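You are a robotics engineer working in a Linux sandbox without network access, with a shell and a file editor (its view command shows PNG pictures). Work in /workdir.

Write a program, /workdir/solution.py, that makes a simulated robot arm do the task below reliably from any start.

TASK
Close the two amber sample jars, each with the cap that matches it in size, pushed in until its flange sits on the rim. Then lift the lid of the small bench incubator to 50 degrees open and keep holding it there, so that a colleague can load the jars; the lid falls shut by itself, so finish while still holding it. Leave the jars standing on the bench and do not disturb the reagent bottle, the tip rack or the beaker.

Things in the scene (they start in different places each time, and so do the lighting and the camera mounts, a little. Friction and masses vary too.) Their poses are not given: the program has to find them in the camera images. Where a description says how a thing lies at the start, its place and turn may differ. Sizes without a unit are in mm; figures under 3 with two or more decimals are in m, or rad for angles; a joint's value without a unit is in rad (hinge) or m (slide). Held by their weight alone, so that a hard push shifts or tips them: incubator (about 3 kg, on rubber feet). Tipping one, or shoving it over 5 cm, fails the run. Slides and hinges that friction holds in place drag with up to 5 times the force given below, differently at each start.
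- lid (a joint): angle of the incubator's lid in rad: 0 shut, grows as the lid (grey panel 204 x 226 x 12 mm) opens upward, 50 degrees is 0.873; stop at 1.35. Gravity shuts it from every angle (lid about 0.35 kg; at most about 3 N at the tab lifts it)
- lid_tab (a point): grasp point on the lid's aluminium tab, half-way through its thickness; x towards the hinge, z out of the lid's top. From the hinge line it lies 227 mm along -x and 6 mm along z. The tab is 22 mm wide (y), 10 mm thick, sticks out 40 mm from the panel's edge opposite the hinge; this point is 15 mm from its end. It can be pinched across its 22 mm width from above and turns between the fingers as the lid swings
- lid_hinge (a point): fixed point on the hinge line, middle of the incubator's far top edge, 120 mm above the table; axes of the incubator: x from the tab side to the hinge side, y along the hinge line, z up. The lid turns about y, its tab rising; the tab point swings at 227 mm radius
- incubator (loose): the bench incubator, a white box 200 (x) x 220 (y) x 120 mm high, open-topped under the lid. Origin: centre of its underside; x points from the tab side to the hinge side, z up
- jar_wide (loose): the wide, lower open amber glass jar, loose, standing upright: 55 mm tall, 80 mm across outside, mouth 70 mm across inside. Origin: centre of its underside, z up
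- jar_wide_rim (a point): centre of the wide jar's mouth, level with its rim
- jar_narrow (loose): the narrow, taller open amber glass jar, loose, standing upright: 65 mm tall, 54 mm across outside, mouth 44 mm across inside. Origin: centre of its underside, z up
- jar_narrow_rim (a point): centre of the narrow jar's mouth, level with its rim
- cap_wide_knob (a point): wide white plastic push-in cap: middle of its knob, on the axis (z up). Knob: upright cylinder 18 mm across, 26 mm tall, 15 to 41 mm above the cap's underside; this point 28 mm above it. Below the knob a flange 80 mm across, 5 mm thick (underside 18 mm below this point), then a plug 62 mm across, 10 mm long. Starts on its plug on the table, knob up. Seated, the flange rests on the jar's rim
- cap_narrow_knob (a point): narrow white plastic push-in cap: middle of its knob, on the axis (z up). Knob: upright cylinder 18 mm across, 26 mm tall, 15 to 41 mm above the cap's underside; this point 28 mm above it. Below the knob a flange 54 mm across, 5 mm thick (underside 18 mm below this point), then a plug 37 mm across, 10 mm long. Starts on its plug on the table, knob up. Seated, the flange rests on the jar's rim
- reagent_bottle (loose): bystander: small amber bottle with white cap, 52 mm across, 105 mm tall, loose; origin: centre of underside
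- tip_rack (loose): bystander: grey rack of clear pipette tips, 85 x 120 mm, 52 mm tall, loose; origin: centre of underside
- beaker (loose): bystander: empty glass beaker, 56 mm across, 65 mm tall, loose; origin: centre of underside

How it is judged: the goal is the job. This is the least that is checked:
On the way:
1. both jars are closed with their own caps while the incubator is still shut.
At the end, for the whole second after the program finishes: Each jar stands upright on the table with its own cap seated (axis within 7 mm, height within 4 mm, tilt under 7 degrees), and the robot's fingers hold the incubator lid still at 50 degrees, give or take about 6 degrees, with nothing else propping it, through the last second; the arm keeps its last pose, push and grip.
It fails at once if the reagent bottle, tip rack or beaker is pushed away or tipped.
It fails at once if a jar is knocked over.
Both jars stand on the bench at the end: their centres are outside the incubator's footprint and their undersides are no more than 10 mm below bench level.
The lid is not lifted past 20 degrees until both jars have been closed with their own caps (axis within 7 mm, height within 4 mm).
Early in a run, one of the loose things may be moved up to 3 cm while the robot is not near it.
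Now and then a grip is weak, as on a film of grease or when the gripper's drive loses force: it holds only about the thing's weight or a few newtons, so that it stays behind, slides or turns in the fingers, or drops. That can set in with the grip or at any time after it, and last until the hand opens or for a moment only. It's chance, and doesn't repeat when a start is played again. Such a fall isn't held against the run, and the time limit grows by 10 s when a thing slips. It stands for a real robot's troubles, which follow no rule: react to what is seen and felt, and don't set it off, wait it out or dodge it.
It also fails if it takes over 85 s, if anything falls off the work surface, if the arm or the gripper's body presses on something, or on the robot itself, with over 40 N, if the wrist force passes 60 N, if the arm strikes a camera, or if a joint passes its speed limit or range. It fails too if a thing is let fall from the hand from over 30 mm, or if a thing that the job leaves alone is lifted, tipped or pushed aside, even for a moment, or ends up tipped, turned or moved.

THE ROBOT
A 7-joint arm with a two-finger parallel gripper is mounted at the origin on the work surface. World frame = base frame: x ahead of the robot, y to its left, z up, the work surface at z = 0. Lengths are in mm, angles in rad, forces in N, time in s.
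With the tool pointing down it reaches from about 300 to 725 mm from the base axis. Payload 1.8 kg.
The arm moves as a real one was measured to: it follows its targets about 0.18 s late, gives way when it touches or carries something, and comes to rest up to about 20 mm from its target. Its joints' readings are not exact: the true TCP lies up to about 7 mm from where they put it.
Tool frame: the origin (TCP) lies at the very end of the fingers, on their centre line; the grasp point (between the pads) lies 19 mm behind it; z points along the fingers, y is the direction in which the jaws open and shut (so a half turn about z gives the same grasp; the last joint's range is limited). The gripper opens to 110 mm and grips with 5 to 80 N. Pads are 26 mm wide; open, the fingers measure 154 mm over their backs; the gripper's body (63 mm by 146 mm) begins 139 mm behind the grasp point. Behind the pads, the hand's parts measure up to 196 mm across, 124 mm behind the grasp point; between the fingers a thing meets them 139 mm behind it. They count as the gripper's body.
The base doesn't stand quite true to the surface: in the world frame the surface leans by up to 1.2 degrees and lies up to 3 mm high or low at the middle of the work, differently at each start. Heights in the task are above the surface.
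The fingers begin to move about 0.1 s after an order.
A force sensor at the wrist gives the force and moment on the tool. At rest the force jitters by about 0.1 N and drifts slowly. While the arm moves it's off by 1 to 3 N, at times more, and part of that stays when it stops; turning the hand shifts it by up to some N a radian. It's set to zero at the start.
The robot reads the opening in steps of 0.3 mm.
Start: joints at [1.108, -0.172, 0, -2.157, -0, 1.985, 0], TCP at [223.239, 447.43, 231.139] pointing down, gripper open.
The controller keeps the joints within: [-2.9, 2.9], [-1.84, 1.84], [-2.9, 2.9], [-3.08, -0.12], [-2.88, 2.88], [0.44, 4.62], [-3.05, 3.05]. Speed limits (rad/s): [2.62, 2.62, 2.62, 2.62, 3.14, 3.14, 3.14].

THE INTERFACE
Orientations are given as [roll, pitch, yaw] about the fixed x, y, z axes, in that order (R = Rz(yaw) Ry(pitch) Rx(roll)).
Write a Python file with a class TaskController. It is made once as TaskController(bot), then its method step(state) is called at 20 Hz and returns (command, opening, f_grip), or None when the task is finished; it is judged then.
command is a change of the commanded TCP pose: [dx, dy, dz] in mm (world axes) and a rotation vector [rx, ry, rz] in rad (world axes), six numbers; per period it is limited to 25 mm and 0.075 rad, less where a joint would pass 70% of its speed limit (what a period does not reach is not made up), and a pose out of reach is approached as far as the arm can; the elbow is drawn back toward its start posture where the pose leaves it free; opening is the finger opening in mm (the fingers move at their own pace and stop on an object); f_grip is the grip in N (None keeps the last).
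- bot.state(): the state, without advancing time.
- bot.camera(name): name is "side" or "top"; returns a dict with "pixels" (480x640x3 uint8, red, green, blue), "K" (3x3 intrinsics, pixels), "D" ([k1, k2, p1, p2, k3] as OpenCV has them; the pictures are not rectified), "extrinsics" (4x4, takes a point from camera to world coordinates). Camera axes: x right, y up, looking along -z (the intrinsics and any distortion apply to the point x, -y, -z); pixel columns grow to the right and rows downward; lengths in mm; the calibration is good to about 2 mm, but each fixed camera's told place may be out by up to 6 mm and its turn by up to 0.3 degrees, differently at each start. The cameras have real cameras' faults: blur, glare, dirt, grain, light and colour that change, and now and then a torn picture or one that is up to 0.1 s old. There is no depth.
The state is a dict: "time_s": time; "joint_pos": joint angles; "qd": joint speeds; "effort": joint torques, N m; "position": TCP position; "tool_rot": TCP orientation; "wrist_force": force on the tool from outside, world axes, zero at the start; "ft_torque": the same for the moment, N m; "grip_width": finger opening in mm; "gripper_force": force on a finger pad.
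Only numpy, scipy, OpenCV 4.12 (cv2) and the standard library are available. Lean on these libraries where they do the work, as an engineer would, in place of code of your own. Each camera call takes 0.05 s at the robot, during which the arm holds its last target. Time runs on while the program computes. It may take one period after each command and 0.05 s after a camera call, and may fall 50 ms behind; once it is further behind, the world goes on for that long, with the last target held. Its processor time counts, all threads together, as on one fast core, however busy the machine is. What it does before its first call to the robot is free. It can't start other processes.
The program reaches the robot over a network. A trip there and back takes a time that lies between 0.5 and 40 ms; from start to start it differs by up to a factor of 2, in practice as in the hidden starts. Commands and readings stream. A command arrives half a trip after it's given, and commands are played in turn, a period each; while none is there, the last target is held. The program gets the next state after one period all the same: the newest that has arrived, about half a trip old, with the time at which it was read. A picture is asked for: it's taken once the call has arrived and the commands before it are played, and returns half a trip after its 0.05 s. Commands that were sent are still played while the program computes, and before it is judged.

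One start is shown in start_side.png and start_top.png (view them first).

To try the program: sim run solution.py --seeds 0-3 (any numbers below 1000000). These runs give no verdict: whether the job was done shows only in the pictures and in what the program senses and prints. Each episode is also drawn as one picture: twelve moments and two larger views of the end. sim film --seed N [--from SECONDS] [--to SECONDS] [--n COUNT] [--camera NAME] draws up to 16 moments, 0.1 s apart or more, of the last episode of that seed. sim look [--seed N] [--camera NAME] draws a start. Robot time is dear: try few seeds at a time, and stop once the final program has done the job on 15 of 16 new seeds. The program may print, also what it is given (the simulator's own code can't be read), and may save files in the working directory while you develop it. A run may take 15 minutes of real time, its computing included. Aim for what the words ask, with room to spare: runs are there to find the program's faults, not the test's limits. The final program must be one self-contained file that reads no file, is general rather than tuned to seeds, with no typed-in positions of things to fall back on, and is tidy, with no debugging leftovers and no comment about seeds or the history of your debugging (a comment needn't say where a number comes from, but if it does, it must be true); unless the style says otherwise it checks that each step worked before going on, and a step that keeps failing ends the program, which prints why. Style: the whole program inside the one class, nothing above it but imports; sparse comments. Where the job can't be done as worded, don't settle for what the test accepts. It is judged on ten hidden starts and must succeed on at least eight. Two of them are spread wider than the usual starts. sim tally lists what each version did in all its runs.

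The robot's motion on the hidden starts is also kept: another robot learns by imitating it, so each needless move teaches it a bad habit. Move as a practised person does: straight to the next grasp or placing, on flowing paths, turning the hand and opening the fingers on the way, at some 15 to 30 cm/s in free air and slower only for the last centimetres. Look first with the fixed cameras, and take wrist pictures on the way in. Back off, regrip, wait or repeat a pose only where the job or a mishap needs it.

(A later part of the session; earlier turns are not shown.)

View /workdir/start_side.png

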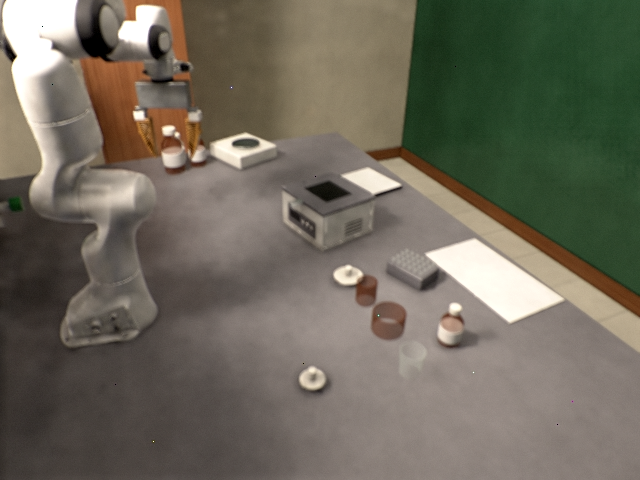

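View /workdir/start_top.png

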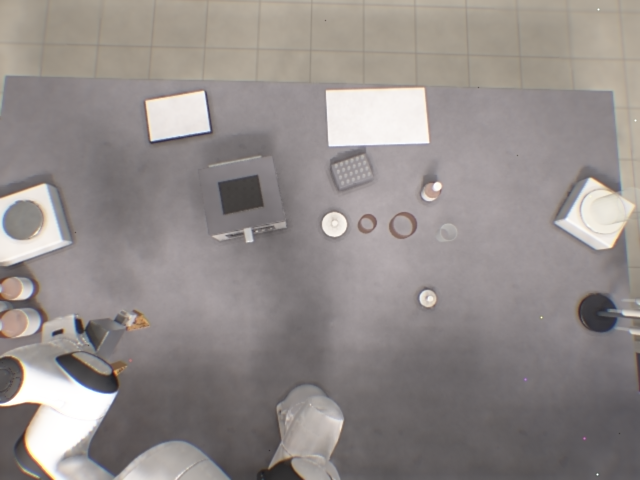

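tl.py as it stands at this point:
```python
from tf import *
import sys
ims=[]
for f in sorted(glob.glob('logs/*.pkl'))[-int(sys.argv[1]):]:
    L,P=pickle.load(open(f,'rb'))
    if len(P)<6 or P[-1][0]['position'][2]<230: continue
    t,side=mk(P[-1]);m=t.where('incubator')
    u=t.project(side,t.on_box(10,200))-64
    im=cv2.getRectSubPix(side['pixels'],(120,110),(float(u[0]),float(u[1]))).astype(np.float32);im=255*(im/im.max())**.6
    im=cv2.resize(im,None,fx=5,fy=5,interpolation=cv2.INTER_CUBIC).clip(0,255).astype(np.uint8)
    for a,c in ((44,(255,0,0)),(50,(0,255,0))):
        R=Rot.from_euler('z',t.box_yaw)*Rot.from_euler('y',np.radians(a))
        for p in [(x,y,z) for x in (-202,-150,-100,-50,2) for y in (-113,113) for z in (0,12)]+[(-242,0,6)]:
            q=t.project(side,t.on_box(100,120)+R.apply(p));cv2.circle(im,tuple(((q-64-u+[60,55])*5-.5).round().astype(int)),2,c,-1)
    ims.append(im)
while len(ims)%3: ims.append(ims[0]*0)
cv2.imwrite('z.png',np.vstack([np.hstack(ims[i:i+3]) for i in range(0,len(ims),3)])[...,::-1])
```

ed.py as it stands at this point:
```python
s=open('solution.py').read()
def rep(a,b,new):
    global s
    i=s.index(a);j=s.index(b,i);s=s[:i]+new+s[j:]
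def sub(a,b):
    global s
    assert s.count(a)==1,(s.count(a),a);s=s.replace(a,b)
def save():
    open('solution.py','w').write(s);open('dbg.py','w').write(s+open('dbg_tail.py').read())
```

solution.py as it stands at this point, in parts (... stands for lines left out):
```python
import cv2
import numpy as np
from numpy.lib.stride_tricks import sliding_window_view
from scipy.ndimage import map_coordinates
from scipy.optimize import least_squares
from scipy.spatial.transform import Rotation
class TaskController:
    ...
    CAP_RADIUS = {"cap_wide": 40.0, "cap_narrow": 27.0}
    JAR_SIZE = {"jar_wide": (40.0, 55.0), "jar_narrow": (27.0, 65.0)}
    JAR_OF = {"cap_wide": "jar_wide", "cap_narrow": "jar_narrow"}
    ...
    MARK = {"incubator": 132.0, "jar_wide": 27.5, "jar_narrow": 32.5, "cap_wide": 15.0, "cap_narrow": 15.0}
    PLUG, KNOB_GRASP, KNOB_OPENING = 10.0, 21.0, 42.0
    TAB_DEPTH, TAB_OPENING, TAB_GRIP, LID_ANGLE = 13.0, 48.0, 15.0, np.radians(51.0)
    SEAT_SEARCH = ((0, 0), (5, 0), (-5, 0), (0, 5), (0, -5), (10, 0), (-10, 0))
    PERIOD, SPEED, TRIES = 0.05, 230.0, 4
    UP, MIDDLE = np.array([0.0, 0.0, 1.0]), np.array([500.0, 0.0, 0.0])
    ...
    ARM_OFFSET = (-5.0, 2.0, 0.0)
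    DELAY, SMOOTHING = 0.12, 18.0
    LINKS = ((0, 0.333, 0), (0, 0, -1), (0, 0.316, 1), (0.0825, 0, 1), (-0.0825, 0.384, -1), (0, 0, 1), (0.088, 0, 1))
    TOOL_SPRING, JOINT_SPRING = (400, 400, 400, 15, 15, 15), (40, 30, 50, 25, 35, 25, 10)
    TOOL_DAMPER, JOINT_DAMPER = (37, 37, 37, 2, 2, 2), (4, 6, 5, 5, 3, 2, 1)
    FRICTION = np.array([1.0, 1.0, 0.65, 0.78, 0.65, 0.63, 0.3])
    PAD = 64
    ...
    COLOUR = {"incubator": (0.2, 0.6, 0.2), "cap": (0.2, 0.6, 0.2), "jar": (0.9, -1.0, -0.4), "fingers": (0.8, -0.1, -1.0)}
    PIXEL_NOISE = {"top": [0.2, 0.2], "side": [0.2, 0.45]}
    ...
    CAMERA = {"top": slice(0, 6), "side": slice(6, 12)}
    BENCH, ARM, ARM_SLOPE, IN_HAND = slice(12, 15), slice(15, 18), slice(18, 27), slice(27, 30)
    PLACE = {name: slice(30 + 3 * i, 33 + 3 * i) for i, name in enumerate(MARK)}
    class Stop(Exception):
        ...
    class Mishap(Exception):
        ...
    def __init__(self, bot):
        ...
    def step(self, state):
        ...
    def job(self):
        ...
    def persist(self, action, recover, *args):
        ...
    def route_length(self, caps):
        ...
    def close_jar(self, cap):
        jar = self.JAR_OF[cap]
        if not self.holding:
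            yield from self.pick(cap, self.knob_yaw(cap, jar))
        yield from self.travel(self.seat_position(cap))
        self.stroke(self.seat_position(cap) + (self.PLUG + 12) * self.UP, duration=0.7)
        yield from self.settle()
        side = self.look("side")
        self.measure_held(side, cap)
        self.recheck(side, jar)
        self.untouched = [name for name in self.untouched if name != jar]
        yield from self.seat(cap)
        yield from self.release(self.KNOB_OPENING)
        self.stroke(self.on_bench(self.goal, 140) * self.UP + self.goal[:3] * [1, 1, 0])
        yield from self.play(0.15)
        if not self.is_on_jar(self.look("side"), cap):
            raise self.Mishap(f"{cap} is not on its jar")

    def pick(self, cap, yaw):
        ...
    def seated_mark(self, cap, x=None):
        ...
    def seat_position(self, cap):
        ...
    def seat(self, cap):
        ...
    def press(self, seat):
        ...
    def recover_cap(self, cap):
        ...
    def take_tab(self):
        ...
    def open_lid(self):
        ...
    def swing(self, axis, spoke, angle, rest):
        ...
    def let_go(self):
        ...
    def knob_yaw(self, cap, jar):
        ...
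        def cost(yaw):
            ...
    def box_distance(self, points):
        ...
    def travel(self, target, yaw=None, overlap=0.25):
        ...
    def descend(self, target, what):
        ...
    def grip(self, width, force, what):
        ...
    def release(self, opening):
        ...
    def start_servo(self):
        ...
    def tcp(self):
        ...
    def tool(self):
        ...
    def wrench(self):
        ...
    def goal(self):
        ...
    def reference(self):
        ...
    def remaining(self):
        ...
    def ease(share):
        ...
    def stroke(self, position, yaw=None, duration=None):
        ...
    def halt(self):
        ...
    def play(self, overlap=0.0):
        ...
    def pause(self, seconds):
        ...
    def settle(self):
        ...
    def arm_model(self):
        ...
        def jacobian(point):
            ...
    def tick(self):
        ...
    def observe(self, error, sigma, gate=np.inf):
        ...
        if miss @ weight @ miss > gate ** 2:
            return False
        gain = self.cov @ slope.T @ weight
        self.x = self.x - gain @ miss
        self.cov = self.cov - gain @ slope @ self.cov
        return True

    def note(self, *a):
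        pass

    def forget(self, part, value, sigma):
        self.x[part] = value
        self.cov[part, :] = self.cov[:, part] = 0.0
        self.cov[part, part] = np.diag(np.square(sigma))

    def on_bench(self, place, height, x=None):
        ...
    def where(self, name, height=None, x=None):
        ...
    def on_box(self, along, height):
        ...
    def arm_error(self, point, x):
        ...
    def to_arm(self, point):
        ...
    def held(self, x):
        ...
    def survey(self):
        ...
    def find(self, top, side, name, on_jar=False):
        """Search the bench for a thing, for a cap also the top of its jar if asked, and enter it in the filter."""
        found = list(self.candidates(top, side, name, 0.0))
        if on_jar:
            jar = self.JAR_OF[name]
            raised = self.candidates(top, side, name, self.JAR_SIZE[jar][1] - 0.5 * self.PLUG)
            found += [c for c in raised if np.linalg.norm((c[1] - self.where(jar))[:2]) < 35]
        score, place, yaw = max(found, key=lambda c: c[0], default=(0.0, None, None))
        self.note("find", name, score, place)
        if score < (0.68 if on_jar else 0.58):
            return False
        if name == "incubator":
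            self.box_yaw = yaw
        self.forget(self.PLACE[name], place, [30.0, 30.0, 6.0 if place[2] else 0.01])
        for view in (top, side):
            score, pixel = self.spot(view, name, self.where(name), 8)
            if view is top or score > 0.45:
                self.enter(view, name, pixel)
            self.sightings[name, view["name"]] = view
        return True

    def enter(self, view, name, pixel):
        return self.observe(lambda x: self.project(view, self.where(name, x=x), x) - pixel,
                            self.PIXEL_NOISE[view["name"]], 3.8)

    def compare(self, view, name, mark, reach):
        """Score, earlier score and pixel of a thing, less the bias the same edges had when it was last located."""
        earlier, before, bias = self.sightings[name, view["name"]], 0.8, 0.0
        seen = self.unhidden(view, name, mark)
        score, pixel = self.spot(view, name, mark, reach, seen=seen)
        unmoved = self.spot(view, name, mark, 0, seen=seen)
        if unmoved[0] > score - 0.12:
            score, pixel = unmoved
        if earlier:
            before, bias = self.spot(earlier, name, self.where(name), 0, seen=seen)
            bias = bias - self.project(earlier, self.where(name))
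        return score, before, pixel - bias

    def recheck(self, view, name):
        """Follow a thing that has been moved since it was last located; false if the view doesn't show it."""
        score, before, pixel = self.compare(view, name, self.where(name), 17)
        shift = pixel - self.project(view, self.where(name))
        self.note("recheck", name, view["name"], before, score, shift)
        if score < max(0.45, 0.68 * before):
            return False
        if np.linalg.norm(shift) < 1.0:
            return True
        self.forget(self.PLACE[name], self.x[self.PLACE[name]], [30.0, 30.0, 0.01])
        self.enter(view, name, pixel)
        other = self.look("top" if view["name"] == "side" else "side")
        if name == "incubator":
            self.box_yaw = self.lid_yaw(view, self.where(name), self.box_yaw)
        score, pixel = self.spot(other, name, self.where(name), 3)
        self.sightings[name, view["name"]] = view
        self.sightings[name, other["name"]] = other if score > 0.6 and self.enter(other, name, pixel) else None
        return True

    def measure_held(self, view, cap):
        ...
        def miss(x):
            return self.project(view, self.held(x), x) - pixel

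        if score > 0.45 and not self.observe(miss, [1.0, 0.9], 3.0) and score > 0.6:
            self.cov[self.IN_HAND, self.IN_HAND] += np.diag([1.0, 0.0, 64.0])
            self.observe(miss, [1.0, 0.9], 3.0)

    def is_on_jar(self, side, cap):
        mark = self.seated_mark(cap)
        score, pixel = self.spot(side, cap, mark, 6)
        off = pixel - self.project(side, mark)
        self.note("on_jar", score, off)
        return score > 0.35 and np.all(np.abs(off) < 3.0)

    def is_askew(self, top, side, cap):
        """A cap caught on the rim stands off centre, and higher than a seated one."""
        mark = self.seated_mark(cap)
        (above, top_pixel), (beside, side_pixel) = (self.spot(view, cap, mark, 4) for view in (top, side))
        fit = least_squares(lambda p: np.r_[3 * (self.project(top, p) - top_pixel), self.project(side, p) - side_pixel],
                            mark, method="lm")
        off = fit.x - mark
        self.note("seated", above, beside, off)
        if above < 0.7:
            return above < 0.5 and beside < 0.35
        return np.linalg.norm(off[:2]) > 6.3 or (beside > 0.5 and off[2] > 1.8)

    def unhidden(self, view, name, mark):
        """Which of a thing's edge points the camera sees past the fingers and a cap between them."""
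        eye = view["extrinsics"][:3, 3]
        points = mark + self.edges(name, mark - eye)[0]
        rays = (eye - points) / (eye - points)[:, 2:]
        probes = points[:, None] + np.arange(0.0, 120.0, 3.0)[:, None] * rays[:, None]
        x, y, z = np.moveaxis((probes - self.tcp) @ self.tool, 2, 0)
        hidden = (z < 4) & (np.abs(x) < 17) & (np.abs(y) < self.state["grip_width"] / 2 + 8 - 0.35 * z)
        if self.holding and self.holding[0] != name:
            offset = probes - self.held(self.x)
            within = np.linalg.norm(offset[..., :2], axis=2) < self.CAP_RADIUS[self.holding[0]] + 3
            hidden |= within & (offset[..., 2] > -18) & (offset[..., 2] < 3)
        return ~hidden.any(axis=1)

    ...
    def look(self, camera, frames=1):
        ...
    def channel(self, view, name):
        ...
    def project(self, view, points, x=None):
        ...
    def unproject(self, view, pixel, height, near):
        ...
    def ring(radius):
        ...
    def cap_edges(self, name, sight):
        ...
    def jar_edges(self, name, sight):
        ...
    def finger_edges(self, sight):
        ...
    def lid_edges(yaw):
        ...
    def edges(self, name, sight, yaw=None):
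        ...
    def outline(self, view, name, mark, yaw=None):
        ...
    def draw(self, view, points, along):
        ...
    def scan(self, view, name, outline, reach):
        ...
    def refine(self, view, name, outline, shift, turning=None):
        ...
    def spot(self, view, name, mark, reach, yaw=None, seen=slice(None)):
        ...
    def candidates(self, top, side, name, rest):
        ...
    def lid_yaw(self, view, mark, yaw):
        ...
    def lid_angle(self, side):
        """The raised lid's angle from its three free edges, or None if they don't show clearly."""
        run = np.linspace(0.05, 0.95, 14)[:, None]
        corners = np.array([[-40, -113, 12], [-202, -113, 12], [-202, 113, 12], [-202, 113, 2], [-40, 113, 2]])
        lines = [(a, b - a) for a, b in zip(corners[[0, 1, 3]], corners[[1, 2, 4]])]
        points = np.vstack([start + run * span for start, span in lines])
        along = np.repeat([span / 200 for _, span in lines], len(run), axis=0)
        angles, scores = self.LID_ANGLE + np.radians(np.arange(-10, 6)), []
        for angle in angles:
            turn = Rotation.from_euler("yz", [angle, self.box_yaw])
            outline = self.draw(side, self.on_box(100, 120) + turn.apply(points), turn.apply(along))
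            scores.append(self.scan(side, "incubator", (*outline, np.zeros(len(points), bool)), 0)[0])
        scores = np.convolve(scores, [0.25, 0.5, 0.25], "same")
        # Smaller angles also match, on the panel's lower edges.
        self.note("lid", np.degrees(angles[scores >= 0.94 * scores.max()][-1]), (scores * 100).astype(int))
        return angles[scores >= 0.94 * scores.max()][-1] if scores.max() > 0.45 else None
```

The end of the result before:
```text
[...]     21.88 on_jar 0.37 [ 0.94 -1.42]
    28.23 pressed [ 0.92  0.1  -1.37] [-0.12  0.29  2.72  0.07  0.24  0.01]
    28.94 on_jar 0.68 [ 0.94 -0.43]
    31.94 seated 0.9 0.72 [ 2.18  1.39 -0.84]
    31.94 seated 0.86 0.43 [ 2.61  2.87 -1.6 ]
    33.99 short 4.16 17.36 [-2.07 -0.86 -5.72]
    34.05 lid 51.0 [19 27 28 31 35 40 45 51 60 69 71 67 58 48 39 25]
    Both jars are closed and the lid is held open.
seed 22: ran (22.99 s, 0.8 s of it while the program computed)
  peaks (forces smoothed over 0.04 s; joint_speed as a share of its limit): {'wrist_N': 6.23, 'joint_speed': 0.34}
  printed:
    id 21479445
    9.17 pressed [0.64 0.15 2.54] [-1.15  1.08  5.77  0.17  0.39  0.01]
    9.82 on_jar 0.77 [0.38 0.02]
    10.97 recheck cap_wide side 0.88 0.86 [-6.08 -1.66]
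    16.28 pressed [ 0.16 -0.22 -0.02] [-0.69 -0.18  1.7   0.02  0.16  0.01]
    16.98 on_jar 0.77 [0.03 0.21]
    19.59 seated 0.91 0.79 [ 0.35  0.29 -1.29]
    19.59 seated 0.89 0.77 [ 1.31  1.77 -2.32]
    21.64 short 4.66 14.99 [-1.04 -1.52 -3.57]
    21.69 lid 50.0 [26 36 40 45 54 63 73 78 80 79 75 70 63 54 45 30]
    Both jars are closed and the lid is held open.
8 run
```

```bash
cd /workdir; python3 tl.py 8; grep -A18 "^seed 17:" last.txt
```

View /workdir/z.png

```text
seed 17: ran (24.91 s, 0.71 s of it while the program computed)
  peaks (forces smoothed over 0.04 s; joint_speed as a share of its limit): {'wrist_N': 7.83, 'joint_speed': 0.34}
  printed:
    id 21473813
    0.21 find incubator 0.81 [548.9  123.81   0.  ]
    0.21 obs [-0.08  0.15] 0.02
    0.21 obs [-2.04  0.36] 0.99
    0.21 find jar_wide 0.82 [ 521.51 -210.53    0.  ]
    0.21 obs [-0.35 -0.36] 0.05
    0.21 obs [-0.26 -1.33] 0.97
    0.21 find jar_narrow 0.79 [ 649.02 -242.14    0.  ]
    0.21 obs [-0.11 -0.35] 0.04
    0.21 obs [0.85 2.54] 3.36
    0.21 find cap_wide 0.86 [ 429.53 -126.68    0.  ]
    0.21 obs [-0.09  0.36] 0.04
    0.21 obs [ 0.1  -0.56] 0.85
    0.21 find cap_narrow 0.81 [ 476.9 -299.7    0. ]
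    0.21 obs [0.29 0.19] 0.04
    0.21 obs [-0.69 -1.55] 2.75
```

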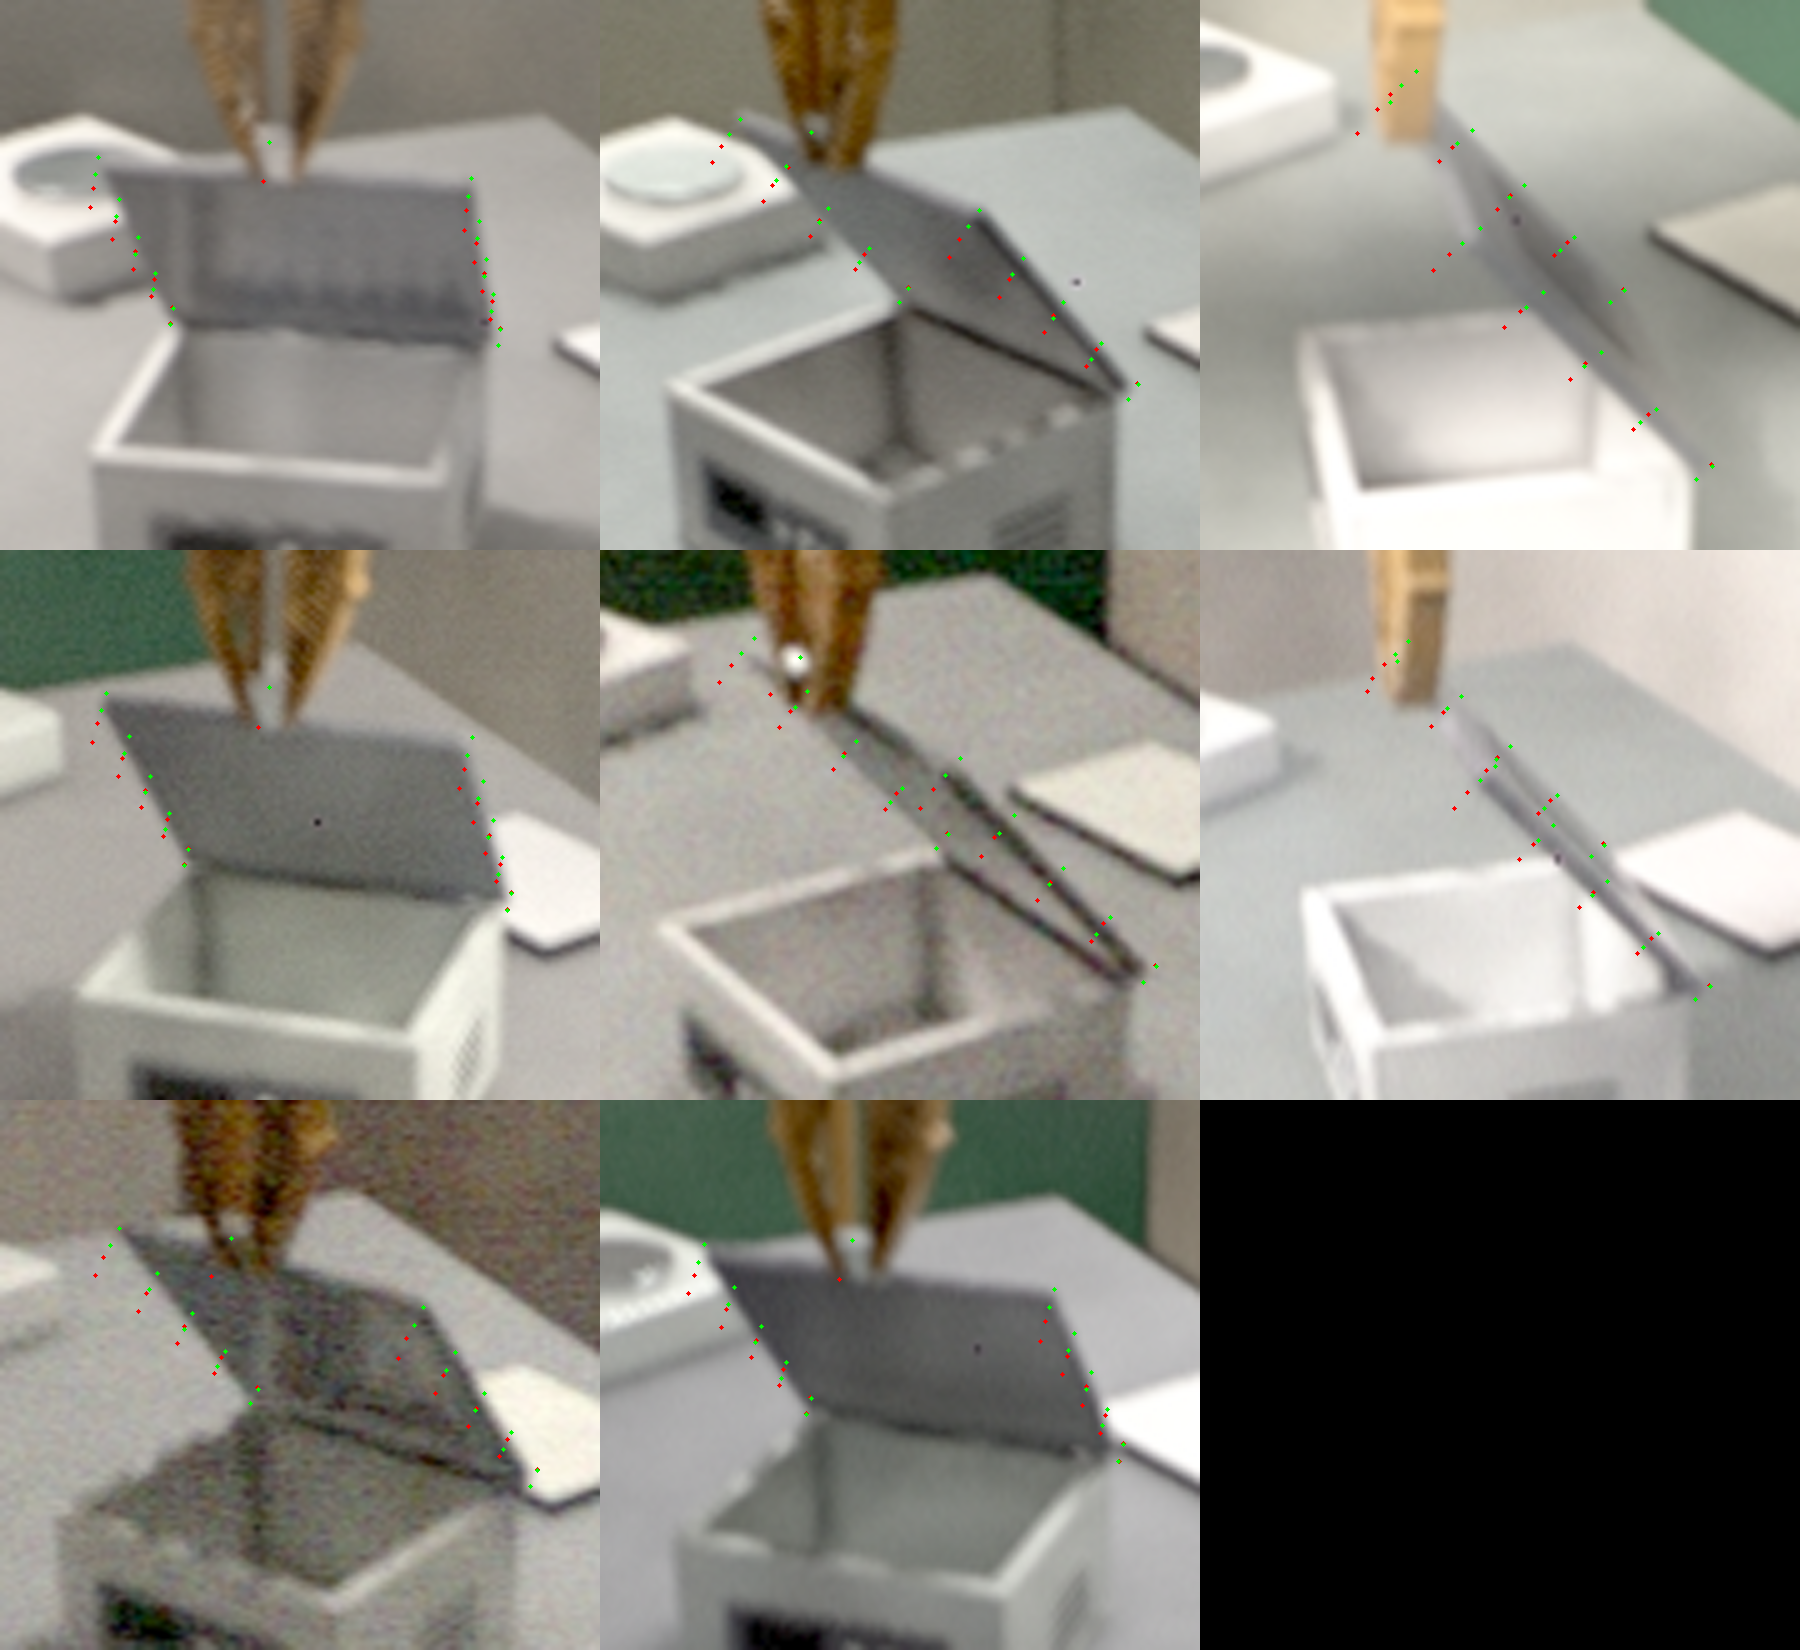

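```bash
cd /workdir; python3 - <<'E'
from ed import *
import ed,re
rep("    def is_on_jar(","    def is_askew(","")
rep("        self.stroke(self.on_bench(self.goal, 140) * self.UP","    def pick(","\n")
rep("    def is_askew(","    def unhidden(",'''    def is_askew(self, top, side, cap):
        """A cap caught on the rim stands off centre or high. If it has gone, the open jar shows instead."""
        mark, jar = self.seated_mark(cap), self.JAR_OF[cap]
        (above, top_pixel), (beside, side_pixel) = (self.spot(view, cap, mark, 6) for view in (top, side))
        if above < 0.7:
            return self.spot(top, jar, self.where(jar), 4)[0] > 0.65
        fit = least_squares(lambda p: np.r_[3 * (self.project(top, p) - top_pixel), self.project(side, p) - side_pixel],
                            mark, method="lm")
        off = fit.x - mark
        return np.linalg.norm(off[:2]) > 6.3 or (beside > 0.5 and off[2] > 1.8)

''')
sub("if scores.max() > 0.45 else None","if scores.max() > 0.58 else None")
sub("if np.linalg.norm(shift) < 1.0:",'if np.linalg.norm(shift) < (1.0 if view["name"] == "top" else 2.2):')
rep("    def enter(","    def compare(",'''    def enter(self, view, name, score, pixel):
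        noise = np.array(self.PIXEL_NOISE[view["name"]]) * max(1.0, 0.8 / max(score, 0.1)) ** 4
        return self.observe(lambda x: self.project(view, self.where(name, x=x), x) - pixel, noise, 3.5)

''')
sub('''            score, pixel = self.spot(view, name, self.where(name), 8)
            if view is top or score > 0.45:
                self.enter(view, name, pixel)
''','''            self.enter(view, name, *self.spot(view, name, self.where(name), 8))
''')
sub("        self.enter(view, name, pixel)\n","        self.enter(view, name, score, pixel)\n")
sub('''        self.sightings[name, view["name"]] = view
        self.sightings[name, other["name"]] = other if score > 0.6 and self.enter(other, name, pixel) else None
''','''        agrees = score > 0.6 and self.enter(other, name, score, pixel)
        self.sightings[name, view["name"]] = view
        self.sightings[name, other["name"]] = other if agrees else None
''')
sub("    def note(self, *a):\n        pass\n\n","")
ed.s=re.sub(r"^ *self\.note\(.*\n","",ed.s,flags=re.M)
save()
E
cat solution.py; awk 'length>120' solution.py
```

```text
import cv2
import numpy as np
from numpy.lib.stride_tricks import sliding_window_view
from scipy.ndimage import map_coordinates
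from scipy.optimize import least_squares
from scipy.spatial.transform import Rotation


class TaskController:
    """Caps both jars, then lifts the incubator's lid and holds it.

    Outlines are fitted to the two fixed cameras' pictures. One Kalman filter holds the things' places together
    with the errors of the cameras, the bench and the arm. Motion is a sum of overlapping smooth strokes.
    """

    CAP_RADIUS = {"cap_wide": 40.0, "cap_narrow": 27.0}
    JAR_SIZE = {"jar_wide": (40.0, 55.0), "jar_narrow": (27.0, 65.0)}
    JAR_OF = {"cap_wide": "jar_wide", "cap_narrow": "jar_narrow"}
    # Height on each thing of its mark, the point that pictures measure.
    MARK = {"incubator": 132.0, "jar_wide": 27.5, "jar_narrow": 32.5, "cap_wide": 15.0, "cap_narrow": 15.0}
    PLUG, KNOB_GRASP, KNOB_OPENING = 10.0, 21.0, 42.0
    TAB_DEPTH, TAB_OPENING, TAB_GRIP, LID_ANGLE = 13.0, 48.0, 15.0, np.radians(51.0)

    SEAT_SEARCH = ((0, 0), (5, 0), (-5, 0), (0, 5), (0, -5), (10, 0), (-10, 0))

    PERIOD, SPEED, TRIES = 0.05, 230.0, 4
    UP, MIDDLE = np.array([0.0, 0.0, 1.0]), np.array([500.0, 0.0, 0.0])
    # Usual offset of the true TCP from its reading: radial, tangential, up.
    ARM_OFFSET = (-5.0, 2.0, 0.0)
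    DELAY, SMOOTHING = 0.12, 18.0
    LINKS = ((0, 0.333, 0), (0, 0, -1), (0, 0.316, 1), (0.0825, 0, 1), (-0.0825, 0.384, -1), (0, 0, 1), (0.088, 0, 1))
    TOOL_SPRING, JOINT_SPRING = (400, 400, 400, 15, 15, 15), (40, 30, 50, 25, 35, 25, 10)
    TOOL_DAMPER, JOINT_DAMPER = (37, 37, 37, 2, 2, 2), (4, 6, 5, 5, 3, 2, 1)
    FRICTION = np.array([1.0, 1.0, 0.65, 0.78, 0.65, 0.63, 0.3])
    PAD = 64
    # Mixes of log red, green and blue in which each kind of thing is lighter than its surroundings.
    COLOUR = {"incubator": (0.2, 0.6, 0.2), "cap": (0.2, 0.6, 0.2), "jar": (0.9, -1.0, -0.4), "fingers": (0.8, -0.1, -1.0)}
    PIXEL_NOISE = {"top": [0.2, 0.2], "side": [0.2, 0.45]}

    # Parts of the filter's state.
    CAMERA = {"top": slice(0, 6), "side": slice(6, 12)}
    BENCH, ARM, ARM_SLOPE, IN_HAND = slice(12, 15), slice(15, 18), slice(18, 27), slice(27, 30)
    PLACE = {name: slice(30 + 3 * i, 33 + 3 * i) for i, name in enumerate(MARK)}

    class Stop(Exception):
        """The job can't go on."""

    class Mishap(Exception):
        """A step went wrong and can be tried again."""

    def __init__(self, bot):
        self.bot = bot
        camera = [3.0] * 3 + [0.0025] * 3
        spread = camera * 2 + [2.0, 0.01, 0.01] + [2.0, 2.0, 2.5] + [0.004] * 9 + [1.0] * 18
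        self.x, self.cov = np.zeros(len(spread)), np.diag(np.square(spread))
        self.x[self.ARM] = self.ARM_OFFSET
        self.box_yaw, self.wider = 0.0, 0.0
        self.sightings, self.untouched = {}, list(self.MARK)
        self.program = self.job()

    def step(self, state):
        self.state = state
        try:
            return next(self.program, None)
        except self.Stop as reason:
            print("Stopped:", reason)
            return None

    # ---- the job ----

    def job(self):
        self.start_servo()
        self.survey()
        caps = min((list(self.JAR_OF), list(self.JAR_OF)[::-1]), key=self.route_length)
        for _ in range(self.TRIES):
            for cap in caps:
                yield from self.persist(self.close_jar, self.recover_cap, cap)
            yield from self.persist(self.take_tab, self.let_go)
            top, side = self.look("top"), self.look("side")
            caps = [cap for cap in self.JAR_OF if self.is_askew(top, side, cap)]
            if not caps:
                yield from self.persist(self.open_lid, self.let_go)
                print("Both jars are closed and the lid is held open.")
                return
            print(f"Going back for {' and '.join(caps)}: not seated.")
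            yield from self.let_go()
            for cap in caps:
                if not self.find(top, side, cap, on_jar=True):
                    yield from self.recover_cap(cap)
        raise self.Stop("a cap won't stay seated")

    def persist(self, action, recover, *args):
        for attempt in range(1, self.TRIES + 1):
            try:
                return (yield from action(*args))
            except self.Mishap as mishap:
                if attempt == self.TRIES:
                    raise self.Stop(f"after {attempt} tries, {mishap}")
                print(f"Trying again: {mishap}.")
            yield from recover(*args)

    def route_length(self, caps):
        stops = [self.where(name) for cap in caps for name in (cap, self.JAR_OF[cap])]
        stops = np.array([self.tcp, *stops, self.on_box(-127, 0)])
        return np.linalg.norm(np.diff(stops[:, :2], axis=0), axis=1).sum()

    def close_jar(self, cap):
        jar = self.JAR_OF[cap]
        if not self.holding:
            yield from self.pick(cap, self.knob_yaw(cap, jar))
        yield from self.travel(self.seat_position(cap))
        self.stroke(self.seat_position(cap) + (self.PLUG + 12) * self.UP, duration=0.7)
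        yield from self.settle()
        side = self.look("side")
        self.measure_held(side, cap)
        self.recheck(side, jar)
        self.untouched = [name for name in self.untouched if name != jar]
        yield from self.seat(cap)
        yield from self.release(self.KNOB_OPENING)

    def pick(self, cap, yaw):
        self.opening = self.KNOB_OPENING + self.wider
        yield from self.travel(self.to_arm(self.where(cap, self.KNOB_GRASP)), yaw, 0.15)
        self.recheck(self.look("side"), cap)
        touched = yield from self.descend(self.to_arm(self.where(cap, self.KNOB_GRASP)), cap)
        if touched is not None:
            self.observe(lambda x: (touched + self.arm_error(touched, x) - self.where(cap, x=x))[2:], [1.5], 3.0)
        yield from self.grip(18.0, 25.0, cap)
        self.untouched = [name for name in self.untouched if name != cap]
        # The jaws centre the knob; along the pads and in height it stays where it stood.
        self.forget(self.IN_HAND, 0.0, [20.0, 0.3, 20.0])
        across = self.tool[:, [0, 2]]
        self.observe(lambda x: (self.held(x) - self.where(cap, x=x)) @ across, [0.4, 0.4])
        side = self.look("side")
        self.measure_held(side, cap)
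        top = self.look("top")
        hidden = [name for name in self.untouched if not self.recheck(top, name)]
        if self.JAR_OF[cap] in hidden:
            self.recheck(side, self.JAR_OF[cap])

    def seated_mark(self, cap, x=None):
        jar = self.JAR_OF[cap]
        return self.where(jar, self.JAR_SIZE[jar][1] + self.MARK[cap] - self.PLUG, x)

    def seat_position(self, cap):
        return self.tcp + self.seated_mark(cap) - self.held(self.x)

    def seat(self, cap):
        """Lower the plug into the mouth. If it stops high, on the rim, try to either side of the aim."""
        aim = self.seat_position(cap)
        sight = (aim - self.side_camera) * [1, 1, 0]
        sight /= np.linalg.norm(sight)
        places = [aim + along * sight + across * np.cross(self.UP, sight) for along, across in self.SEAT_SEARCH]
        levels, seated, last = [], aim[2], aim
        while places:
            place = places.pop(0)
            if np.linalg.norm((place - self.goal[:3])[:2]) > 3.5:
                self.stroke(np.r_[place[:2], self.goal[2]], duration=0.3)
                yield from self.play(0.15)
            yield from self.press(place)
            levels.append(self.tcp[2])
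            # Two stops a plug's length apart tell mouth from rim even if the cap has slid in the fingers.
            if len(levels) > 1 and np.ptp(levels) > 0.7 * self.PLUG > np.ptp(levels[:-1]):
                seated = min(levels)
                places.insert(0, last)
            if levels[-1] < seated + 0.4 * self.PLUG:
                self.observe(lambda x: (self.held(x) - self.seated_mark(cap, x))[2:], [1.5], 2.5)
                return
            last = place
            self.stroke(self.tcp + (self.PLUG + 4) * self.UP, duration=0.35)
            yield from self.play(0.1)
        raise self.Mishap(f"{cap} keeps landing on the rim")

    def press(self, seat):
        """Go down until something keeps pushing back."""
        rest, firm = self.wrench[2], 0
        self.feedback = np.diag([1.0, 1.0, 0.0])
        self.stroke(np.r_[seat[:2], self.goal[2]], duration=0.3)
        self.stroke(seat - 6 * self.UP, duration=0.3 + 0.022 * (self.goal[2] - seat[2]))
        while firm < 3:
            if self.tcp[2] < seat[2] - 18 or self.goal[2] < seat[2] - 35:
                raise self.Mishap("the cap met no jar")
            if not firm and self.remaining < 0.15:
                self.stroke(self.goal[:3] - 2 * self.UP, duration=0.25)
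            yield from self.tick()
            firm = firm + 1 if self.wrench[2] - rest > (2.0 if firm else 4.5) else 0
            if firm:
                self.halt()

    def recover_cap(self, cap):
        """Find the cap and its jar again, drawing the hand out of the top camera's way if need be."""
        self.halt()
        self.feedback = np.eye(3)
        if not self.holding:
            self.opening = self.KNOB_OPENING
            yield from self.pause(0.2)
            if np.linalg.norm((self.tcp - self.where(cap))[:2]) < 30:
                self.stroke(np.r_[self.goal[:2], max(self.goal[2], self.where(cap, 90)[2])])
                yield from self.play()
                if self.spot(self.look("side"), cap, self.where(cap), 10)[0] > 0.62:
                    return
        bearing = np.arctan2(self.tcp[1], self.tcp[0])
        for swing in (0.6, -0.6):
            yield from self.travel(330 * np.array([np.cos(bearing + swing), np.sin(bearing + swing), 0.0]))
            yield from self.play()
            top, side = self.look("top"), self.look("side")
            if self.holding and self.find(top, side, self.JAR_OF[cap]):
                return
            if not self.holding and self.find(top, side, cap, on_jar=True):
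                return
        raise self.Stop(f"{self.JAR_OF[cap] if self.holding else cap} can't be found standing upright")

    def take_tab(self):
        self.opening = self.TAB_OPENING + self.wider
        self.recheck(self.look("top"), "incubator")
        yield from self.travel(self.to_arm(self.on_box(-128, 140)), self.box_yaw)
        yield from self.descend(self.to_arm(self.on_box(-128, 126 - self.TAB_DEPTH)), "the tab")
        yield from self.grip(22.0, self.TAB_GRIP, "the tab")

    def open_lid(self):
        if not self.holding:
            yield from self.take_tab()
        axis = np.array([-np.sin(self.box_yaw), np.cos(self.box_yaw), 0.0])
        spoke = self.tcp - self.to_arm(self.on_box(100, 120))
        spoke = (spoke - axis * (spoke @ axis)) * [1, 1, 0] + (self.on_box(-128, 126) - self.on_box(100, 120)) * self.UP
        rest = self.wrench[:3]
        spoke = yield from self.swing(axis, spoke, self.LID_ANGLE, rest)
        angle = self.lid_angle(self.look("side")) or self.LID_ANGLE
        if angle < self.LID_ANGLE - np.radians(4.5) or self.state["gripper_force"] < 0.4 * self.TAB_GRIP:
            yield from self.swing(axis, spoke, 0.03 - angle, rest)
            raise self.Mishap("the tab is sliding in the fingers")

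    def swing(self, axis, spoke, angle, rest):
        """Carry the tab round the hinge, giving way to any pull across the arc; gives the turned spoke."""
        centre, last = self.tcp - spoke, spoke
        count, steady = round(1.5 / self.PERIOD), 0
        for i in range(1, 3 * count):
            turned = Rotation.from_rotvec(axis * angle * self.ease(i / count)).apply(spoke)
            self.base[:3] += turned - last
            last = turned
            tangent = np.cross(axis, turned) / np.linalg.norm(turned)
            self.feedback = np.outer(tangent, tangent)
            pull = (np.eye(3) - self.feedback) @ (self.wrench[:3] - rest)
            self.trim += 0.12 * pull * max(0.0, 1 - 2.0 / (np.linalg.norm(pull) + 1e-6))
            yield from self.tick()
            steady = steady + 1 if i > count and abs((centre + turned - self.tcp) @ tangent) < 6.0 else 0
            if steady == 3:
                self.feedback = np.zeros((3, 3))
                yield from self.pause(0.3)
                return turned
        raise self.Stop("the lid won't follow the hand")

    def let_go(self):
        self.halt()
        self.holding, self.feedback, self.opening = None, np.eye(3), self.TAB_OPENING
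        yield from self.pause(0.6)

    def knob_yaw(self, cap, jar):
        """Jaws across the side camera's line of sight, turned as little as keeps them off the incubator."""
        sight = (self.where(cap) + self.where(jar)) / 2 - self.side_camera
        yaws = np.arctan2(sight[1], sight[0]) + np.radians(np.arange(-90, 41, 5))
        corners = np.array([[x, y, 0] for x in (-20, 20) for y in (-65, 65)], float)

        def cost(yaw):
            turned = Rotation.from_euler("z", yaw).apply(corners)
            gap = min(self.box_distance(self.where(cap) + turned), self.box_distance(self.where(jar) + 0.8 * turned))
            return abs(yaw - np.arctan2(sight[1], sight[0])) + 0.2 * max(0.0, 15.0 - gap)

        return min(yaws, key=cost)

    def box_distance(self, points):
        local = Rotation.from_euler("z", -self.box_yaw).apply(points - self.where("incubator"))[:, :2]
        outside = np.abs(local + [10, 0]) - [115, 113]
        return np.min(np.linalg.norm(np.maximum(outside, 0), axis=1) + np.minimum(outside.max(axis=1), 0))

    # ---- moves ----

    def travel(self, target, yaw=None, overlap=0.25):
        """Rise and cross to above the target, clear of the bottle and, near it, of the incubator."""
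        start = self.goal[:3]
        near_box = self.box_distance(np.linspace(start, target, 30)) < 60
        clear = (160.0 if near_box else 130.0) + (self.KNOB_GRASP if self.holding else 0.0)
        lowest = self.on_bench(start, clear)[2]
        if start[2] < lowest - 5:
            self.stroke(np.r_[start[:2], lowest])
            yield from self.play(0.4 * self.remaining)
        self.stroke(np.r_[target[:2], max(self.on_bench(target, clear)[2], target[2] + 30)], yaw)
        yield from self.play(overlap)

    def descend(self, target, what):
        """Come down around a knob or tab, slowly at the end; gives the place of a touch, if there is one."""
        if np.linalg.norm((target - self.goal[:3])[:2]) > 6:
            self.stroke(np.r_[target[:2], self.goal[2]], duration=0.45)
            yield from self.play(0.3)
        self.stroke(target + 16 * self.UP)
        yield from self.play(0.3)
        self.stroke(target, duration=0.6)
        rest = self.wrench[2]
        for _ in range(round(1.5 / self.PERIOD)):
            yield from self.tick()
            if self.wrench[2] - rest > 5.0:
                touched = self.tcp
                self.halt()
                if touched[2] - target[2] > 11:
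                    self.wider = 16.0
< truncated lines 306-546 >
...(view, self.where(name))
        if score < max(0.45, 0.68 * before):
            return False
        if np.linalg.norm(shift) < (1.0 if view["name"] == "top" else 2.2):
            return True
        self.forget(self.PLACE[name], self.x[self.PLACE[name]], [30.0, 30.0, 0.01])
        self.enter(view, name, score, pixel)
        other = self.look("top" if view["name"] == "side" else "side")
        if name == "incubator":
            self.box_yaw = self.lid_yaw(view, self.where(name), self.box_yaw)
        score, pixel = self.spot(other, name, self.where(name), 3)
        agrees = score > 0.6 and self.enter(other, name, score, pixel)
        self.sightings[name, view["name"]] = view
        self.sightings[name, other["name"]] = other if agrees else None
        return True

    def measure_held(self, view, cap):
        """The fingers show where the cap is across the line of sight, its flange whether it has slid."""
        tip = self.tcp + self.arm_error(self.tcp, self.x)
        score, tip_pixel = self.spot(view, "fingers", tip, 7)
        if score > 0.6:
            up = self.project(view, tip - self.tool[:, 2]) - self.project(view, tip)
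            across = np.array([[up[1], -up[0]]]) / np.linalg.norm(up)
            self.observe(lambda x: across @ (self.project(view, self.tcp + self.arm_error(self.tcp, x), x) - tip_pixel),
                         [0.2], 4.5)
        score, before, pixel = self.compare(view, cap, self.held(self.x), 7)

        def miss(x):
            return self.project(view, self.held(x), x) - pixel

        if score > 0.45 and not self.observe(miss, [1.0, 0.9], 3.0) and score > 0.6:
            self.cov[self.IN_HAND, self.IN_HAND] += np.diag([1.0, 0.0, 64.0])
            self.observe(miss, [1.0, 0.9], 3.0)

    def is_askew(self, top, side, cap):
        """A cap caught on the rim stands off centre or high. If it has gone, the open jar shows instead."""
        mark, jar = self.seated_mark(cap), self.JAR_OF[cap]
        (above, top_pixel), (beside, side_pixel) = (self.spot(view, cap, mark, 6) for view in (top, side))
        if above < 0.7:
            return self.spot(top, jar, self.where(jar), 4)[0] > 0.65
        fit = least_squares(lambda p: np.r_[3 * (self.project(top, p) - top_pixel), self.project(side, p) - side_pixel],
                            mark, method="lm")
        off = fit.x - mark
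        return np.linalg.norm(off[:2]) > 6.3 or (beside > 0.5 and off[2] > 1.8)

    def unhidden(self, view, name, mark):
        """Which of a thing's edge points the camera sees past the fingers and a cap between them."""
        eye = view["extrinsics"][:3, 3]
        points = mark + self.edges(name, mark - eye)[0]
        rays = (eye - points) / (eye - points)[:, 2:]
        probes = points[:, None] + np.arange(0.0, 120.0, 3.0)[:, None] * rays[:, None]
        x, y, z = np.moveaxis((probes - self.tcp) @ self.tool, 2, 0)
        hidden = (z < 4) & (np.abs(x) < 17) & (np.abs(y) < self.state["grip_width"] / 2 + 8 - 0.35 * z)
        if self.holding and self.holding[0] != name:
            offset = probes - self.held(self.x)
            within = np.linalg.norm(offset[..., :2], axis=2) < self.CAP_RADIUS[self.holding[0]] + 3
            hidden |= within & (offset[..., 2] > -18) & (offset[..., 2] < 3)
        return ~hidden.any(axis=1)

    # ---- pictures ----

    def look(self, camera, frames=1):
        shots = [self.bot.camera(camera) for _ in range(frames)]
        self.state = self.bot.state()
        rgb = sum(shot["pixels"].astype(np.float32) for shot in shots) / frames
        rgb = cv2.copyMakeBorder(rgb, *[self.PAD] * 4, cv2.BORDER_REPLICATE)
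        return dict(shots[0], name=camera, log=cv2.log(cv2.GaussianBlur(rgb, (5, 5), 0.7) + 12.0))

    def channel(self, view, name):
        """The picture as the thing stands out light in it, and its gradients, with any clear edge near one."""
        mix = self.COLOUR[name.split("_")[0]]
        if mix not in view:
            image = cv2.transform(view["log"], np.array([mix]))
            gx, gy = (cv2.Sobel(image, cv2.CV_32F, *d, scale=0.125) for d in ((1, 0), (0, 1)))
            size = cv2.magnitude(gx, gy)
            size += 3.0 * np.median(size[150:-150:5, 150:-150:5]) + 0.005
            view[mix] = image, gx / size, gy / size
        return view[mix]

    def project(self, view, points, x=None):
        shift = (self.x if x is None else x)[self.CAMERA[view["name"]]]
        pose = view["extrinsics"]
        local = (points - pose[:3, 3] - shift[:3]) @ pose[:3, :3] * [1, -1, -1]
        pixels = cv2.projectPoints(local.reshape(-1, 3), shift[3:], np.zeros(3), view["K"], view["D"])[0]
        return pixels.reshape(local.shape[:-1] + (2,)) + self.PAD

    def unproject(self, view, pixel, height, near):
        fit = least_squares(lambda xy: self.project(view, self.on_bench(xy, height)) - pixel, near[:2], method="lm")
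        return fit.x

    @staticmethod
    def ring(radius):
        angle = np.linspace(0, 2 * np.pi, 40, endpoint=False)
        out = np.stack([np.cos(angle), np.sin(angle), 0 * angle], axis=1)
        return radius * out, out[:, [1, 0, 2]] * [-1, 1, 0]

    def cap_edges(self, name, sight):
        points, along = self.ring(self.CAP_RADIUS[name])
        points[points @ sight < 0, 2] = -3.5
        return points, along, np.ones(len(points), bool)

    def jar_edges(self, name, sight):
        radius, height = self.JAR_SIZE[name]
        points, along = self.ring(radius)
        level = np.where(points @ sight + radius ** 2 > 0, height / 2, -height / 2)[:, None] * self.UP
        parts = [(points + level, along)]
        lean = np.linalg.norm(sight[:2]) / -sight[2]
        away = sight * [1, 1, 0] / np.linalg.norm(sight[:2])
        if lean < 0.6:
            inner = radius - 5.0
            seen = np.abs(points @ away) / radius > lean * height / (2 * inner)
            parts.append(((points * inner / radius - level)[seen], -along[seen]))
        else:
            for side in (1, -1):
                flank = side * radius * np.cross(away, self.UP) + np.linspace(-0.4, 0.4, 7)[:, None] * height * self.UP
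                parts.append((flank, np.tile(side * self.UP, (7, 1))))
        points, along = map(np.vstack, zip(*parts))
        return points, along, np.ones(len(points), bool)

    def finger_edges(self, sight):
        """The tapering backs of both fingers and, if it shows, the gap between them, from the TCP."""
        sight, half = sight @ self.tool, self.state["grip_width"] / 2
        faces = [(1, half + 2, 0.36, 15)]
        if 26 * abs(sight[1]) < (2 * half - 4) * abs(sight[0]):
            faces.append((-1, half + 2, 0.0, 30))
        points, along = [], []
        for side in (1, -1):
            for facing, offset, taper, lowest in faces:
                line = np.array([0, side * taper, -1.0])
                outward = np.cross(line, sight)
                sense = np.sign(outward[1] * side * facing)
                corner = np.array([13 * np.sign(outward[0]) * sense, side * offset, 0])
                points += [corner + height * line for height in np.linspace(lowest, 75, 12)]
                along += [-sense * line] * 12
        return np.array(points) @ self.tool.T, np.array(along) @ self.tool.T, np.ones(len(points), bool)

    @staticmethod
    def lid_edges(yaw):
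        """The lid's dark window, light tab and rim, from the middle of its top."""
        lines = np.array([(50, 60, 50, -60, 10, 1), (50, -60, -50, -60, 9, 1), (-50, -60, -50, 60, 10, 1),
                          (-50, 60, 50, 60, 9, 1), (-104, 11, -142, 11, 6, 1), (-142, 11, -142, -11, 3, 1),
                          (-142, -11, -104, -11, 6, 1), (102, 113, -102, 113, 7, 0), (-102, 113, -102, -113, 6, 0),
                          (-102, -113, 102, -113, 7, 0)])
        x0, y0, x1, y1, count, signed = np.repeat(lines, lines[:, 4], axis=0).T
        share = np.concatenate([np.arange(1, n + 1) for n in lines[:, 4]]) / (count + 1)
        along = np.stack([x1 - x0, y1 - y0, 0 * x0], axis=1)
        points = np.stack([x0, y0, 0 * x0], axis=1) + share[:, None] * along
        turn = Rotation.from_rotvec([0, 0, yaw])
        return turn.apply(points), turn.apply(along / 100), signed > 0

    def edges(self, name, sight, yaw=None):
        """Edge points about a thing's mark, their directions, and which edges have a known lighter side."""
        if name == "fingers":
            return self.finger_edges(sight)
        if name == "incubator":
            return self.lid_edges(self.box_yaw if yaw is None else yaw)
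        return self.jar_edges(name, sight) if name in self.JAR_SIZE else self.cap_edges(name, sight)

    def outline(self, view, name, mark, yaw=None):
        """The edges as pixels, with normals towards the lighter side."""
        points, along, signed = self.edges(name, mark - view["extrinsics"][:3, 3], yaw)
        return *self.draw(view, mark + points, along), signed

    def draw(self, view, points, along):
        pixels, ahead = self.project(view, np.array([points, points + along]))
        normals = (ahead - pixels)[:, ::-1] * [1, -1]
        return pixels, normals / np.linalg.norm(normals, axis=1, keepdims=True)

    def scan(self, view, name, outline, reach):
        """The best score of an outline shifted by up to reach pixels, and that shift."""
        pixels, normals, signed = outline
        _, gx, gy = self.channel(view, name)
        u, v = (np.rint(pixels).astype(int) - reach).T
        size = 2 * reach + 1
        if min(u.min(), v.min()) < 0 or u.max() + size > gx.shape[1] or v.max() + size > gx.shape[0]:
            return 0.0, np.zeros(2)
        nx, ny = normals.astype(np.float32).T[:, :, None, None]
        agree = sliding_window_view(gx, (size, size))[v, u] * nx + sliding_window_view(gy, (size, size))[v, u] * ny
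        agree[~signed] = np.abs(agree[~signed])
        _, best, _, at = cv2.minMaxLoc(agree.mean(axis=0))
        return best, np.array(at, float) - reach

    def refine(self, view, name, outline, shift, turning=None):
        """Robust sub-pixel fit of an outline to the nearest edges: its shift, swelling and, if asked for, turn."""
        pixels, normals = (part[outline[2]] for part in outline[:2])
        columns = [*normals.T, np.ones(len(normals))]
        if turning is not None:
            columns.append(np.sum(turning[outline[2]] * normals, axis=1))
        design, steps = np.array(columns).T, np.arange(-3.0, 3.01, 0.125)
        damping = np.diag([1e-3, 1e-3, 1.0, 1e-3][:len(columns)])
        fit = np.r_[shift, np.zeros(len(columns) - 2)]
        for _ in range(2):
            start = design @ fit
            probes = pixels[:, None] + (start[:, None] + steps)[..., None] * normals[:, None]
            profile = map_coordinates(self.channel(view, name)[0], [probes[..., 1], probes[..., 0]], order=1)
            rise = np.maximum(profile[:, 8:] - profile[:, :-8], 1e-4)
            peaked = (rise / rise.max(axis=1, keepdims=True)) ** 4 * np.exp(-steps[4:-4] ** 2 / 6)
            found = start + peaked @ steps[4:-4] / peaked.sum(axis=1)
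            trust = np.minimum(rise.max(axis=1) / np.median(rise.max(axis=1)), 1.0) ** 2
            for _ in range(4):
                weighted = design.T * trust / (1 + ((found - design @ fit) / 0.4) ** 2)
                fit = np.linalg.solve(weighted @ design + damping, weighted @ found)
        return fit

    def spot(self, view, name, mark, reach, yaw=None, seen=slice(None)):
        """The score and pixel of a thing's mark, looked for within reach pixels of where it is expected."""
        outline = [part[seen] for part in self.outline(view, name, mark, yaw)]
        if outline[2].sum() <= 8:
            return 0.0, self.project(view, mark)
        score, shift = self.scan(view, name, outline, reach)
        return score, self.project(view, mark) + self.refine(view, name, outline, shift)[:2]

    def candidates(self, top, side, name, rest):
        """Score, place and yaw of the best matches from above, each checked from the side."""
        height, boxy = rest + self.MARK[name], name == "incubator"
        tile, reach = (220, 41) if boxy else (130, 23)
        matches = []
        for x in np.arange(190 + tile / 2, 850, tile):
            for y in np.arange(-650 + tile / 2, 650, tile):
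                if 250 < np.hypot(x, y) < 830:
                    mark = self.on_bench([x, y], height)
                    for yaw in np.arctan2(y, x) + np.radians(np.arange(-88, 89, 8)) if boxy else [0.0]:
                        matches.append((*self.scan(top, name, self.outline(top, name, mark, yaw), reach), mark, yaw))
        jars = [self.where(jar) for jar in self.JAR_SIZE if jar != name and not rest]
        for _, shift, mark, yaw in sorted(matches, key=lambda m: -m[0])[:4]:
            place = self.unproject(top, self.project(top, mark) + shift, height, mark)
            mark = self.on_bench(place, height)
            if any(np.linalg.norm((mark - jar)[:2]) < 30 for jar in jars):
                continue
            if boxy:
                yaw = self.lid_yaw(top, mark, yaw)
            above, beside = self.spot(top, name, mark, 3, yaw)[0], self.spot(side, name, mark, 8, yaw)[0]
            yield (2 * above + beside) / 3, np.r_[place, rest], yaw

    def lid_yaw(self, view, mark, yaw):
        yaw = max(yaw + np.radians(np.arange(-12, 13, 3)),
                  key=lambda y: self.scan(view, "incubator", self.outline(view, "incubator", mark, y), 4)[0])
        outline = self.outline(view, "incubator", mark, yaw)
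        turning = (self.outline(view, "incubator", mark, yaw + 0.01)[0] - outline[0]) / 0.01
        return yaw + self.refine(view, "incubator", outline, self.scan(view, "incubator", outline, 4)[1], turning)[3]

    def lid_angle(self, side):
        """The raised lid's angle from its three free edges, or None if they don't show clearly."""
        run = np.linspace(0.05, 0.95, 14)[:, None]
        corners = np.array([[-40, -113, 12], [-202, -113, 12], [-202, 113, 12], [-202, 113, 2], [-40, 113, 2]])
        lines = [(a, b - a) for a, b in zip(corners[[0, 1, 3]], corners[[1, 2, 4]])]
        points = np.vstack([start + run * span for start, span in lines])
        along = np.repeat([span / 200 for _, span in lines], len(run), axis=0)
        angles, scores = self.LID_ANGLE + np.radians(np.arange(-10, 6)), []
        for angle in angles:
            turn = Rotation.from_euler("yz", [angle, self.box_yaw])
            outline = self.draw(side, self.on_box(100, 120) + turn.apply(points), turn.apply(along))
            scores.append(self.scan(side, "incubator", (*outline, np.zeros(len(points), bool)), 0)[0])
        scores = np.convolve(scores, [0.25, 0.5, 0.25], "same")
        # Smaller angles also match, on the panel's lower edges.
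        return angles[scores >= 0.94 * scores.max()][-1] if scores.max() > 0.58 else None
    COLOUR = {"incubator": (0.2, 0.6, 0.2), "cap": (0.2, 0.6, 0.2), "jar": (0.9, -1.0, -0.4), "fingers": (0.8, -0.1, -1.0)}
```

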